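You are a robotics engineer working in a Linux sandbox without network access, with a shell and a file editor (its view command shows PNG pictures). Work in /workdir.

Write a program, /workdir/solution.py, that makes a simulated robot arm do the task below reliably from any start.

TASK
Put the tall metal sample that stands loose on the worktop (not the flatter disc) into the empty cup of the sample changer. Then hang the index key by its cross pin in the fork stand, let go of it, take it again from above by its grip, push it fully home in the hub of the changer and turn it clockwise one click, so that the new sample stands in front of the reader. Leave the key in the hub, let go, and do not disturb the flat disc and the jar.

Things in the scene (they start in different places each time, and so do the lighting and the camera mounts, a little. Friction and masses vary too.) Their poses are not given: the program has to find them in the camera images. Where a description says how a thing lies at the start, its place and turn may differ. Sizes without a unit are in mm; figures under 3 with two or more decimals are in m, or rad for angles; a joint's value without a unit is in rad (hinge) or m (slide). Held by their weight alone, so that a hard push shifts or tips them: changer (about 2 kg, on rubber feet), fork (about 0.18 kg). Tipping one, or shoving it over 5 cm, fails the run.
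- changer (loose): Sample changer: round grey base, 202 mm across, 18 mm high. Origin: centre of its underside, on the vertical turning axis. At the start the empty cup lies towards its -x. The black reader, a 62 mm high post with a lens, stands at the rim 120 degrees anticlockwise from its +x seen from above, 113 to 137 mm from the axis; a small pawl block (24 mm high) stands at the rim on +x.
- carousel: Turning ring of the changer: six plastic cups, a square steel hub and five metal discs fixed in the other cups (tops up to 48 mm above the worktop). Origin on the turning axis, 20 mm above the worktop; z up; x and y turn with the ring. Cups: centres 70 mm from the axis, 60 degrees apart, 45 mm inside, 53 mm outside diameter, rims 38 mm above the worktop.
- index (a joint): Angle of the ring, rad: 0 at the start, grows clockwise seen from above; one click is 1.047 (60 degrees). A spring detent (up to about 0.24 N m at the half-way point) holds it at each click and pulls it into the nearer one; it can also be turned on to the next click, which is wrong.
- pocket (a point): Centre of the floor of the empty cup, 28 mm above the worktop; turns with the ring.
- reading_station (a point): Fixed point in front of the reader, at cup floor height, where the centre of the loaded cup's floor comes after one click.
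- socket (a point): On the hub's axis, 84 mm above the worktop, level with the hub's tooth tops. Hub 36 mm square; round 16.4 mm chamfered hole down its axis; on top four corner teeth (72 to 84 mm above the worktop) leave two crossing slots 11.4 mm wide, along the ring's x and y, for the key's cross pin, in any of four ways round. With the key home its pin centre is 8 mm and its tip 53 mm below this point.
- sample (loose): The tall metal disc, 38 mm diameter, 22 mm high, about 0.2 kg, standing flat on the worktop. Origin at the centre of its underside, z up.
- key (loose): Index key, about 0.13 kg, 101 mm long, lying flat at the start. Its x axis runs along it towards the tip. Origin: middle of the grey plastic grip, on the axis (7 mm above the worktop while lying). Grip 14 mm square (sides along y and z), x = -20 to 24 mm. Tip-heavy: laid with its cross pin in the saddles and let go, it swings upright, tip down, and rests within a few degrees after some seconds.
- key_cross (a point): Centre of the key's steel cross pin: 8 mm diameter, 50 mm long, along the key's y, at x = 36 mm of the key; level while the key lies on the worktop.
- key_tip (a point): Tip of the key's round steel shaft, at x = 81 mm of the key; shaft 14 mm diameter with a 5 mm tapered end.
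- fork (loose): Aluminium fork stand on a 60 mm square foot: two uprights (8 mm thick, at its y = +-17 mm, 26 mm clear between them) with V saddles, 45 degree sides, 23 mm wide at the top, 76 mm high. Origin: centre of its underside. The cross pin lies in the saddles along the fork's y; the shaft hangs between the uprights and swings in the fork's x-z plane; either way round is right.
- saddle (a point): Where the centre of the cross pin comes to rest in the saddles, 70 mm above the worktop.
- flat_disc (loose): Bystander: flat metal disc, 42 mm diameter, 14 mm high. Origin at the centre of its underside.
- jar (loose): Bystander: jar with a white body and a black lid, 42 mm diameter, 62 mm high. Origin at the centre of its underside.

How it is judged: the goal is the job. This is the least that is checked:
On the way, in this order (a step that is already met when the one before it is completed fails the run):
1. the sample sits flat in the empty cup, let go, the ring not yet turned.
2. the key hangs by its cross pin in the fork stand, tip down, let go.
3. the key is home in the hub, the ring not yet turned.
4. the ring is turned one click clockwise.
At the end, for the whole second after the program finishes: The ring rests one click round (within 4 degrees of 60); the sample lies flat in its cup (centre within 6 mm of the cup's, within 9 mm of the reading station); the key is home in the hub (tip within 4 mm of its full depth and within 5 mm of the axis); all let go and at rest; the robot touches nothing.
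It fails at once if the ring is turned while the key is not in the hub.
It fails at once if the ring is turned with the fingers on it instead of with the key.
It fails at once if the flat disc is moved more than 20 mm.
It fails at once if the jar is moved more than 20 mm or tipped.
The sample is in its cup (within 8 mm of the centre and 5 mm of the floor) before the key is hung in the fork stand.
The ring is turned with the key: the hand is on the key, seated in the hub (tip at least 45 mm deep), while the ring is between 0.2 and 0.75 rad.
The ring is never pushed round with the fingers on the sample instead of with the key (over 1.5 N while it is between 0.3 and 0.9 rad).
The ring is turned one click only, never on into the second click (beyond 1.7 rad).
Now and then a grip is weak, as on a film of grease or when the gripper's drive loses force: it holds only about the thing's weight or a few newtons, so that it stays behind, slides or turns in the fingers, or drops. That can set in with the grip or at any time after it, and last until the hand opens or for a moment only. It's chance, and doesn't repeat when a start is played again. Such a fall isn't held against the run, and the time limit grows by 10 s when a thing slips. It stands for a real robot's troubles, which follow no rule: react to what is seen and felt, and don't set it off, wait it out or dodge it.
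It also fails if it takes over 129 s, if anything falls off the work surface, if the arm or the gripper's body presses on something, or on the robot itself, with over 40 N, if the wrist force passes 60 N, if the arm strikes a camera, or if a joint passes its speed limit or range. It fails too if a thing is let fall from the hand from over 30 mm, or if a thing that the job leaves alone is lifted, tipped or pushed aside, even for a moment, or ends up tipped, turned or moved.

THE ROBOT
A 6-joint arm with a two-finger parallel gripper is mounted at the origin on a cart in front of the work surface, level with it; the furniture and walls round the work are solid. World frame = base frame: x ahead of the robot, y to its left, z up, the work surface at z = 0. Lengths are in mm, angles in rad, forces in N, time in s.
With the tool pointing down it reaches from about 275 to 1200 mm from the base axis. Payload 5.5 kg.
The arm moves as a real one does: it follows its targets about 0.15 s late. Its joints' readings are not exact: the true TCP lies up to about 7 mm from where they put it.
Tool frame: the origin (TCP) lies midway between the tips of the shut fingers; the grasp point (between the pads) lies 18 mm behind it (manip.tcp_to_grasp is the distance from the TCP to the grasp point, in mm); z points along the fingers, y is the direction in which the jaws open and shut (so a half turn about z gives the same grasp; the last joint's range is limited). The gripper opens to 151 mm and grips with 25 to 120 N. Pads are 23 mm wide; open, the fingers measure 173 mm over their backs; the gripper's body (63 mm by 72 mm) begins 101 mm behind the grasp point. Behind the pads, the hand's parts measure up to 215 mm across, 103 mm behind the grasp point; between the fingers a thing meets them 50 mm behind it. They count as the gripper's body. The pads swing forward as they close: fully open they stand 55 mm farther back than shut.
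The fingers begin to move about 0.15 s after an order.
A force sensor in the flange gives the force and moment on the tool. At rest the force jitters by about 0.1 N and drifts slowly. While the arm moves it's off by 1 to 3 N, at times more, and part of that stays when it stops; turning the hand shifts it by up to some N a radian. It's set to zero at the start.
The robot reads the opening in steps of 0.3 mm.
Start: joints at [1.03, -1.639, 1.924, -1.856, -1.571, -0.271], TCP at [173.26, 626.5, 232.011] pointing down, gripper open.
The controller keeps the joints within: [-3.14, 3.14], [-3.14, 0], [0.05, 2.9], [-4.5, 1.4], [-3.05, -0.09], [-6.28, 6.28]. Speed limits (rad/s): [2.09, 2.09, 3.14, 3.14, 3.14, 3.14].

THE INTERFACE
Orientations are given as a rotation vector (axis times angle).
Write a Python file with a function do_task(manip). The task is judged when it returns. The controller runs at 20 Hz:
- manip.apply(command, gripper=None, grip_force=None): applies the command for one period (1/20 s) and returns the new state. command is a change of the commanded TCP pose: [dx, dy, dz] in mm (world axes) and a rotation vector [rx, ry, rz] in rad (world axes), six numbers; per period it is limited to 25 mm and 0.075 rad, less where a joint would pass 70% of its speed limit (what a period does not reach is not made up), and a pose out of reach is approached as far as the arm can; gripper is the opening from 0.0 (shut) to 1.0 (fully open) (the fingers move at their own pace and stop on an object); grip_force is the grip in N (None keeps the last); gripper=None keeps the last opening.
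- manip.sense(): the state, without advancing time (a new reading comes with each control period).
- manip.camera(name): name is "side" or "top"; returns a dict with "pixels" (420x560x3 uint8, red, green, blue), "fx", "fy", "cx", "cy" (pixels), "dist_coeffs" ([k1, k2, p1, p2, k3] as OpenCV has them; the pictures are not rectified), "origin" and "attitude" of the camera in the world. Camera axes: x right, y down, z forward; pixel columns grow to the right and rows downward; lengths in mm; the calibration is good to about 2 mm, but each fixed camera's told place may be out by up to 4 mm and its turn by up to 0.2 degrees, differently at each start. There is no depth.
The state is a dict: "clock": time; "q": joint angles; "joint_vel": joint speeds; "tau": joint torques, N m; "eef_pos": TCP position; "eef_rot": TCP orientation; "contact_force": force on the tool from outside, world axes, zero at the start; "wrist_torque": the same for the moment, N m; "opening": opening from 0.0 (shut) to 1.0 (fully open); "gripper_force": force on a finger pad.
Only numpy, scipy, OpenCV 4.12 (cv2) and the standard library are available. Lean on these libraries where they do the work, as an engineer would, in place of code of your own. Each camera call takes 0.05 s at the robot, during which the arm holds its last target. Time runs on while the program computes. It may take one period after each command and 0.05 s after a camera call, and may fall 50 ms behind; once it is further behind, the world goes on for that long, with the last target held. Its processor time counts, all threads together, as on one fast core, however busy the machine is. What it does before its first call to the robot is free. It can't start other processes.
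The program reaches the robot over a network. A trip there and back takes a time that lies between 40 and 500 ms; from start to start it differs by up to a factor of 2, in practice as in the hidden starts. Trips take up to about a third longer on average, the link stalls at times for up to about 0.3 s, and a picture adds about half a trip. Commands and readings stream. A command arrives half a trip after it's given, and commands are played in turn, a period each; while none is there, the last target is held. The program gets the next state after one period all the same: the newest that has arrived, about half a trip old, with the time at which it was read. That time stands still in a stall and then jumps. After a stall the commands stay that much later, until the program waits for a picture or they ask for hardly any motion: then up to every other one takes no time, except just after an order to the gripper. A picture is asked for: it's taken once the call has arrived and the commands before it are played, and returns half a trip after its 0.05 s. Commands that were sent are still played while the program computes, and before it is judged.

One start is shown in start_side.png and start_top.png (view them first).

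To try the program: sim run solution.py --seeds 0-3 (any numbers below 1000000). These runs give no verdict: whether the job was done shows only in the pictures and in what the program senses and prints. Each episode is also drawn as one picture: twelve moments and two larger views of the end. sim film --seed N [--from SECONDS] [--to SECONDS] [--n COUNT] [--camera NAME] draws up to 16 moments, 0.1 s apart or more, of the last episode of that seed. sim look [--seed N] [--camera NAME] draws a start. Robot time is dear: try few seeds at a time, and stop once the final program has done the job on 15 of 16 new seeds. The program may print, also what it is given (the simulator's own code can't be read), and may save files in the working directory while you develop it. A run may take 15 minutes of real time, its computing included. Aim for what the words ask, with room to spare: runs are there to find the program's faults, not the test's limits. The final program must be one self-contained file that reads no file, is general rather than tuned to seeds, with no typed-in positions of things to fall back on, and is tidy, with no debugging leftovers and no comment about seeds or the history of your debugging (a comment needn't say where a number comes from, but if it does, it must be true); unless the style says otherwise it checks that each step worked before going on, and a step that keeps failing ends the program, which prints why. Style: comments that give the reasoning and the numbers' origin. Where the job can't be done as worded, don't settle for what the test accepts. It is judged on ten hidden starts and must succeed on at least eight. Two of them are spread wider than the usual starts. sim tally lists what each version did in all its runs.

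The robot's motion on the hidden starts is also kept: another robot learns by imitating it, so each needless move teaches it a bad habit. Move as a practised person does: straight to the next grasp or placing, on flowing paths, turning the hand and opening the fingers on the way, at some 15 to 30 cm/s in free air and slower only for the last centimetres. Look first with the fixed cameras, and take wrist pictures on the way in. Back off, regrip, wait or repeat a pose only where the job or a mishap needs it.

View /workdir/start_side.png

View /workdir/start_top.png

```bash
cd /workdir; ls -la; sim --help; sim run --help; sim look --help; sim film --help; nproc; python3 -V; python3 -c "import scipy,numpy;print(scipy.__version__,numpy.__version__)"; pip list 2>/dev/null
```

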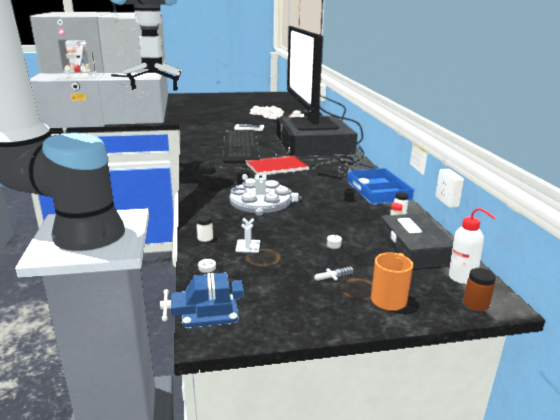

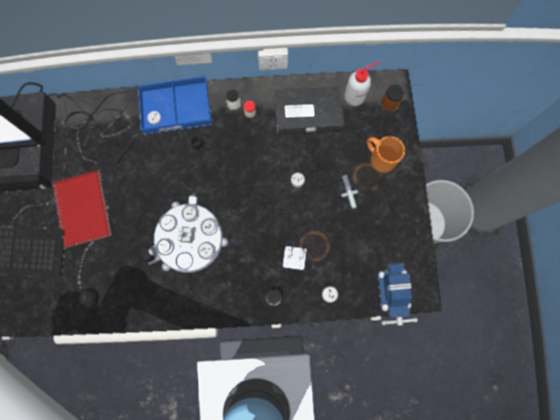

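```text
total 572
drwxr-xr-x  3 agent agent   4096 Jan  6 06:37 .
drwxr-xr-x 23 root  root    4096 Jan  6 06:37 ..
drwxr-xr-x  2 agent agent   4096 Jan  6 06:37 pics
-rw-r--r--  1 agent agent 287020 Jan  1  1970 start_side.png
-rw-r--r--  1 agent agent 278971 Jan  1  1970 start_top.png
usage: sim [-h] {run,look,film,tally} ...

positional arguments:
  {run,look,film,tally}

options:
  -h, --help            show this help message and exit
usage: sim run [-h] [--seeds SEEDS] [--film] program

positional arguments:
  program

options:
  -h, --help     show this help message and exit
  --seeds SEEDS
  --film
usage: sim look [-h] [--seed SEED] [--camera CAMERA]

options:
  -h, --help       show this help message and exit
  --seed SEED
  --camera CAMERA
usage: sim film [-h] [--seed SEED] [--from START] [--to STOP] [--n N]
                [--camera CAMERA]

options:
  -h, --help       show this help message and exit
  --seed SEED
  --from START
  --to STOP
  --n N
  --camera CAMERA
4
Python 3.13.15
1.16.1 2.3.5
```

```bash
cd /workdir; mkdir -p d; cat > grab.py <<'E'
import pickle,time,os,numpy as np
def do_task(m):
    s=m.sense(); print(s)
    out={'s':s}
    for n in ('top','side'):
        out[n]=[m.camera(n) for _ in range(3)]
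        print({k:v for k,v in out[n][0].items() if k!='pixels'}, m.sense()['clock'])
    print([a for a in dir(m) if not a.startswith('_')], m.tcp_to_grasp)
    pickle.dump(out,open('/workdir/d/g_%d.pkl'%(time.time()*1000),'wb'))
E
time sim run grab.py --seeds 0-3; ls d pics; sim tally
```

```text
seed 0: ran (4.28 s)
  peaks (forces smoothed over 0.04 s; joint_speed as a share of its limit): {'wrist_N': 0.04, 'joint_speed': 0.0}
  printed:
    {'clock': 0.0, 'q': array([ 1.02999509, -1.63870247,  1.92420923, -1.85629812, -1.57080076,
           -0.27101291]), 'joint_vel': array([ 0.00068659, -0.000304  , -0.00140524, -0.00079475, -0.00073181,
           -0.00026483]), 'tau': array([ 6.98271342e-03, -4.05290219e+01, -4.71173008e+01, -4.51312861e+00,
           -1.01770780e-02,  3.37573993e-03]), 'eef_pos': array([173.25990453, 626.49356695, 232.00603044]), 'eef_rot': array([ 2.50000773e+00,  1.90250581e+00, -4.66564239e-06]), 'contact_force': array([0., 0., 0.]), 'wrist_torque': array([-4.18735953e-05, -5.89174864e-04,  3.56398003e-04]), 'gripper_force': 0.0, 'opening': 0.9995490716180372}
    {'fx': 475.14197949609076, 'fy': 475.14197949609076, 'cx': 275.58945106759194, 'cy': 212.76085738287037, 'dist_coeffs': array([-0.1507447,  0.       ,  0.       ,  0.       ,  0.       ]), 'origin': array([ 296.89197541,  -60.08270374, 1367.99993167]), 'attitude': array([-2.12475558,  2.1157499 , -0.20905168])} 1.35
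    {'fx': 476.70955604727317, 'fy': 476.70955604727317, 'cx': 284.2318922087194, 'cy': 211.92372092221413, 'dist_coeffs': array([-0.0244138,  0.       ,  0.       ,  0.       ,  0.       ]), 'origin': array([  287.67905904, -1263.39176962,   601.06043593]), 'attitude': array([-1.96813757,  0.22592976, -0.12031953])} 2.8417
    ['PlanningError', 'apply', 'camera', 'sense', 'tcp_to_grasp'] 18.0
seed 1: ran (3.96 s)
  peaks (forces smoothed over 0.04 s; joint_speed as a share of its limit): {'wrist_N': 0.04, 'joint_speed': 0.0}
  printed:
    {'clock': 0.0, 'q': array([ 1.03000106, -1.638697  ,  1.9242009 , -1.85630406, -1.57079907,
           -0.27099712]), 'joint_vel': array([-0.00026977,  0.00037017, -0.00120127, -0.00027672,  0.00192946,
            0.00094188]), 'tau': array([ 8.72871224e-03, -4.05395799e+01, -4.71133158e+01, -4.51193290e+00,
           -1.27985661e-03,  7.65295951e-03]), 'eef_pos': array([173.25935573, 626.50122658, 232.008878  ]), 'eef_rot': array([2.50002092e+00, 1.90249645e+00, 7.18994112e-06]), 'contact_force': array([0., 0., 0.]), 'wrist_torque': array([0.00682887, 0.00455232, 0.00257319]), 'gripper_force': 0.0, 'opening': 0.9995490716180372}
    {'fx': 475.14197949609076, 'fy': 475.14197949609076, 'cx': 275.58945106759194, 'cy': 212.76085738287037, 'dist_coeffs': array([-0.1507447,  0.       ,  0.       ,  0.       ,  0.       ]), 'origin': array([ 299.14175849,  -71.52826695, 1365.10416866]), 'attitude': array([-2.11557684,  2.15554535, -0.18858808])} 1.2083
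    {'fx': 476.70955604727317, 'fy': 476.70955604727317, 'cx': 284.2318922087194, 'cy': 211.92372092221413, 'dist_coeffs': array([-0.0244138,  0.       ,  0.       ,  0.       ,  0.       ]), 'origin': array([  305.20556707, -1258.19226618,   624.022649  ]), 'attitude': array([-2.0035198 ,  0.20615209, -0.1173682 ])} 2.525
    ['PlanningError', 'apply', 'camera', 'sense', 'tcp_to_grasp'] 18.0
seed 2: ran (4.49 s)
  peaks (forces smoothed over 0.04 s; joint_speed as a share of its limit): {'wrist_N': 0.04, 'joint_speed': 0.0}
  printed:
    {'clock': 0.0, 'q': array([ 1.0300091 , -1.6386968 ,  1.92420474, -1.85629868, -1.57080557,
           -0.27099232]), 'joint_vel': array([-0.00044224, -0.00049329,  0.00085917,  0.00027982,  0.00125934,
           -0.00128174]), 'tau': array([ 7.01163771e-03, -4.05466771e+01, -4.71176154e+01, -4.51328912e+00,
           -9.44649677e-03, -5.64464415e-03]), 'eef_pos': array([173.25433553, 626.49759937, 232.00553879]), 'eef_rot': array([ 2.50001025e+00,  1.90249474e+00, -2.79014807e-06]), 'contact_force': array([0., 0., 0.]), 'wrist_torque': array([-0.00010483,  0.00099209,  0.00074813]), 'gripper_force': 0.0, 'opening': 0.9995490716180372}
    {'fx': 475.14197949609076, 'fy': 475.14197949609076, 'cx': 275.58945106759194, 'cy': 212.76085738287037, 'dist_coeffs': array([-0.1507447,  0.       ,  0.       ,  0.       ,  0.       ]), 'origin': array([ 283.66039665,  -78.09637106, 1391.73864115]), 'attitude': array([-2.08886897,  2.15118432, -0.19505269])} 1.4083
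    {'fx': 476.70955604727317, 'fy': 476.70955604727317, 'cx': 284.2318922087194, 'cy': 211.92372092221413, 'dist_coeffs': array([-0.0244138,  0.       ,  0.       ,  0.       ,  0.       ]), 'origin': array([  309.73133672, -1264.47701419,   618.75598561]), 'attitude': array([-1.96647606,  0.21253748, -0.11649256])} 3.0167
    ['PlanningError', 'apply', 'camera', 'sense', 'tcp_to_grasp'] 18.0
seed 3: ran (4.29 s)
  peaks (forces smoothed over 0.04 s; joint_speed as a share of its limit): {'wrist_N': 0.04, 'joint_speed': 0.0}
  printed:
    {'clock': 0.0, 'q': array([ 1.03000331, -1.63869787,  1.92419878, -1.85629936, -1.57079103,
           -0.27100026]), 'joint_vel': array([-0.00066999,  0.00081737,  0.00013106,  0.00055512,  0.00014814,
           -0.00095697]), 'tau': array([ 2.72792782e-04, -4.05586012e+01, -4.71194293e+01, -4.50425612e+00,
           -5.64707603e-03, -9.99501928e-04]), 'eef_pos': array([173.25481566, 626.5026385 , 232.01027613]), 'eef_rot': array([-2.50001215e+00, -1.90250042e+00, -1.19188565e-08]), 'contact_force': array([0., 0., 0.]), 'wrist_torque': array([-0.00537599,  0.00084203,  0.00409825]), 'gripper_force': 0.0, 'opening': 0.9995490716180372}
    {'fx': 475.14197949609076, 'fy': 475.14197949609076, 'cx': 275.58945106759194, 'cy': 212.76085738287037, 'dist_coeffs': array([-0.1507447,  0.       ,  0.       ,  0.       ,  0.       ]), 'origin': array([ 299.14342647,  -78.64700155, 1387.07746372]), 'attitude': array([-2.11284974,  2.1403597 , -0.18316868])} 1.3
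    {'fx': 476.70955604727317, 'fy': 476.70955604727317, 'cx': 284.2318922087194, 'cy': 211.92372092221413, 'dist_coeffs': array([-0.0244138,  0.       ,  0.       ,  0.       ,  0.       ]), 'origin': array([  287.33770243, -1267.82678591,   615.10320672]), 'attitude': array([-1.98758155,  0.18364953, -0.15593196])} 2.85
    ['PlanningError', 'apply', 'camera', 'sense', 'tcp_to_grasp'] 18.0
4 run
d:
g_1799217458724.pkl
g_1799217458874.pkl
g_1799217458934.pkl
g_1799217458988.pkl

pics:
version 1, grab.py: 4 runs, on seeds 0-3; peak wrist force 0 N, highest fall 0 mm, largest shift of a thing to be left alone 0 mm
The program as it stands hasn't run.

real	0m11.982s
user	0m0.021s
sys	0m0.017s
```

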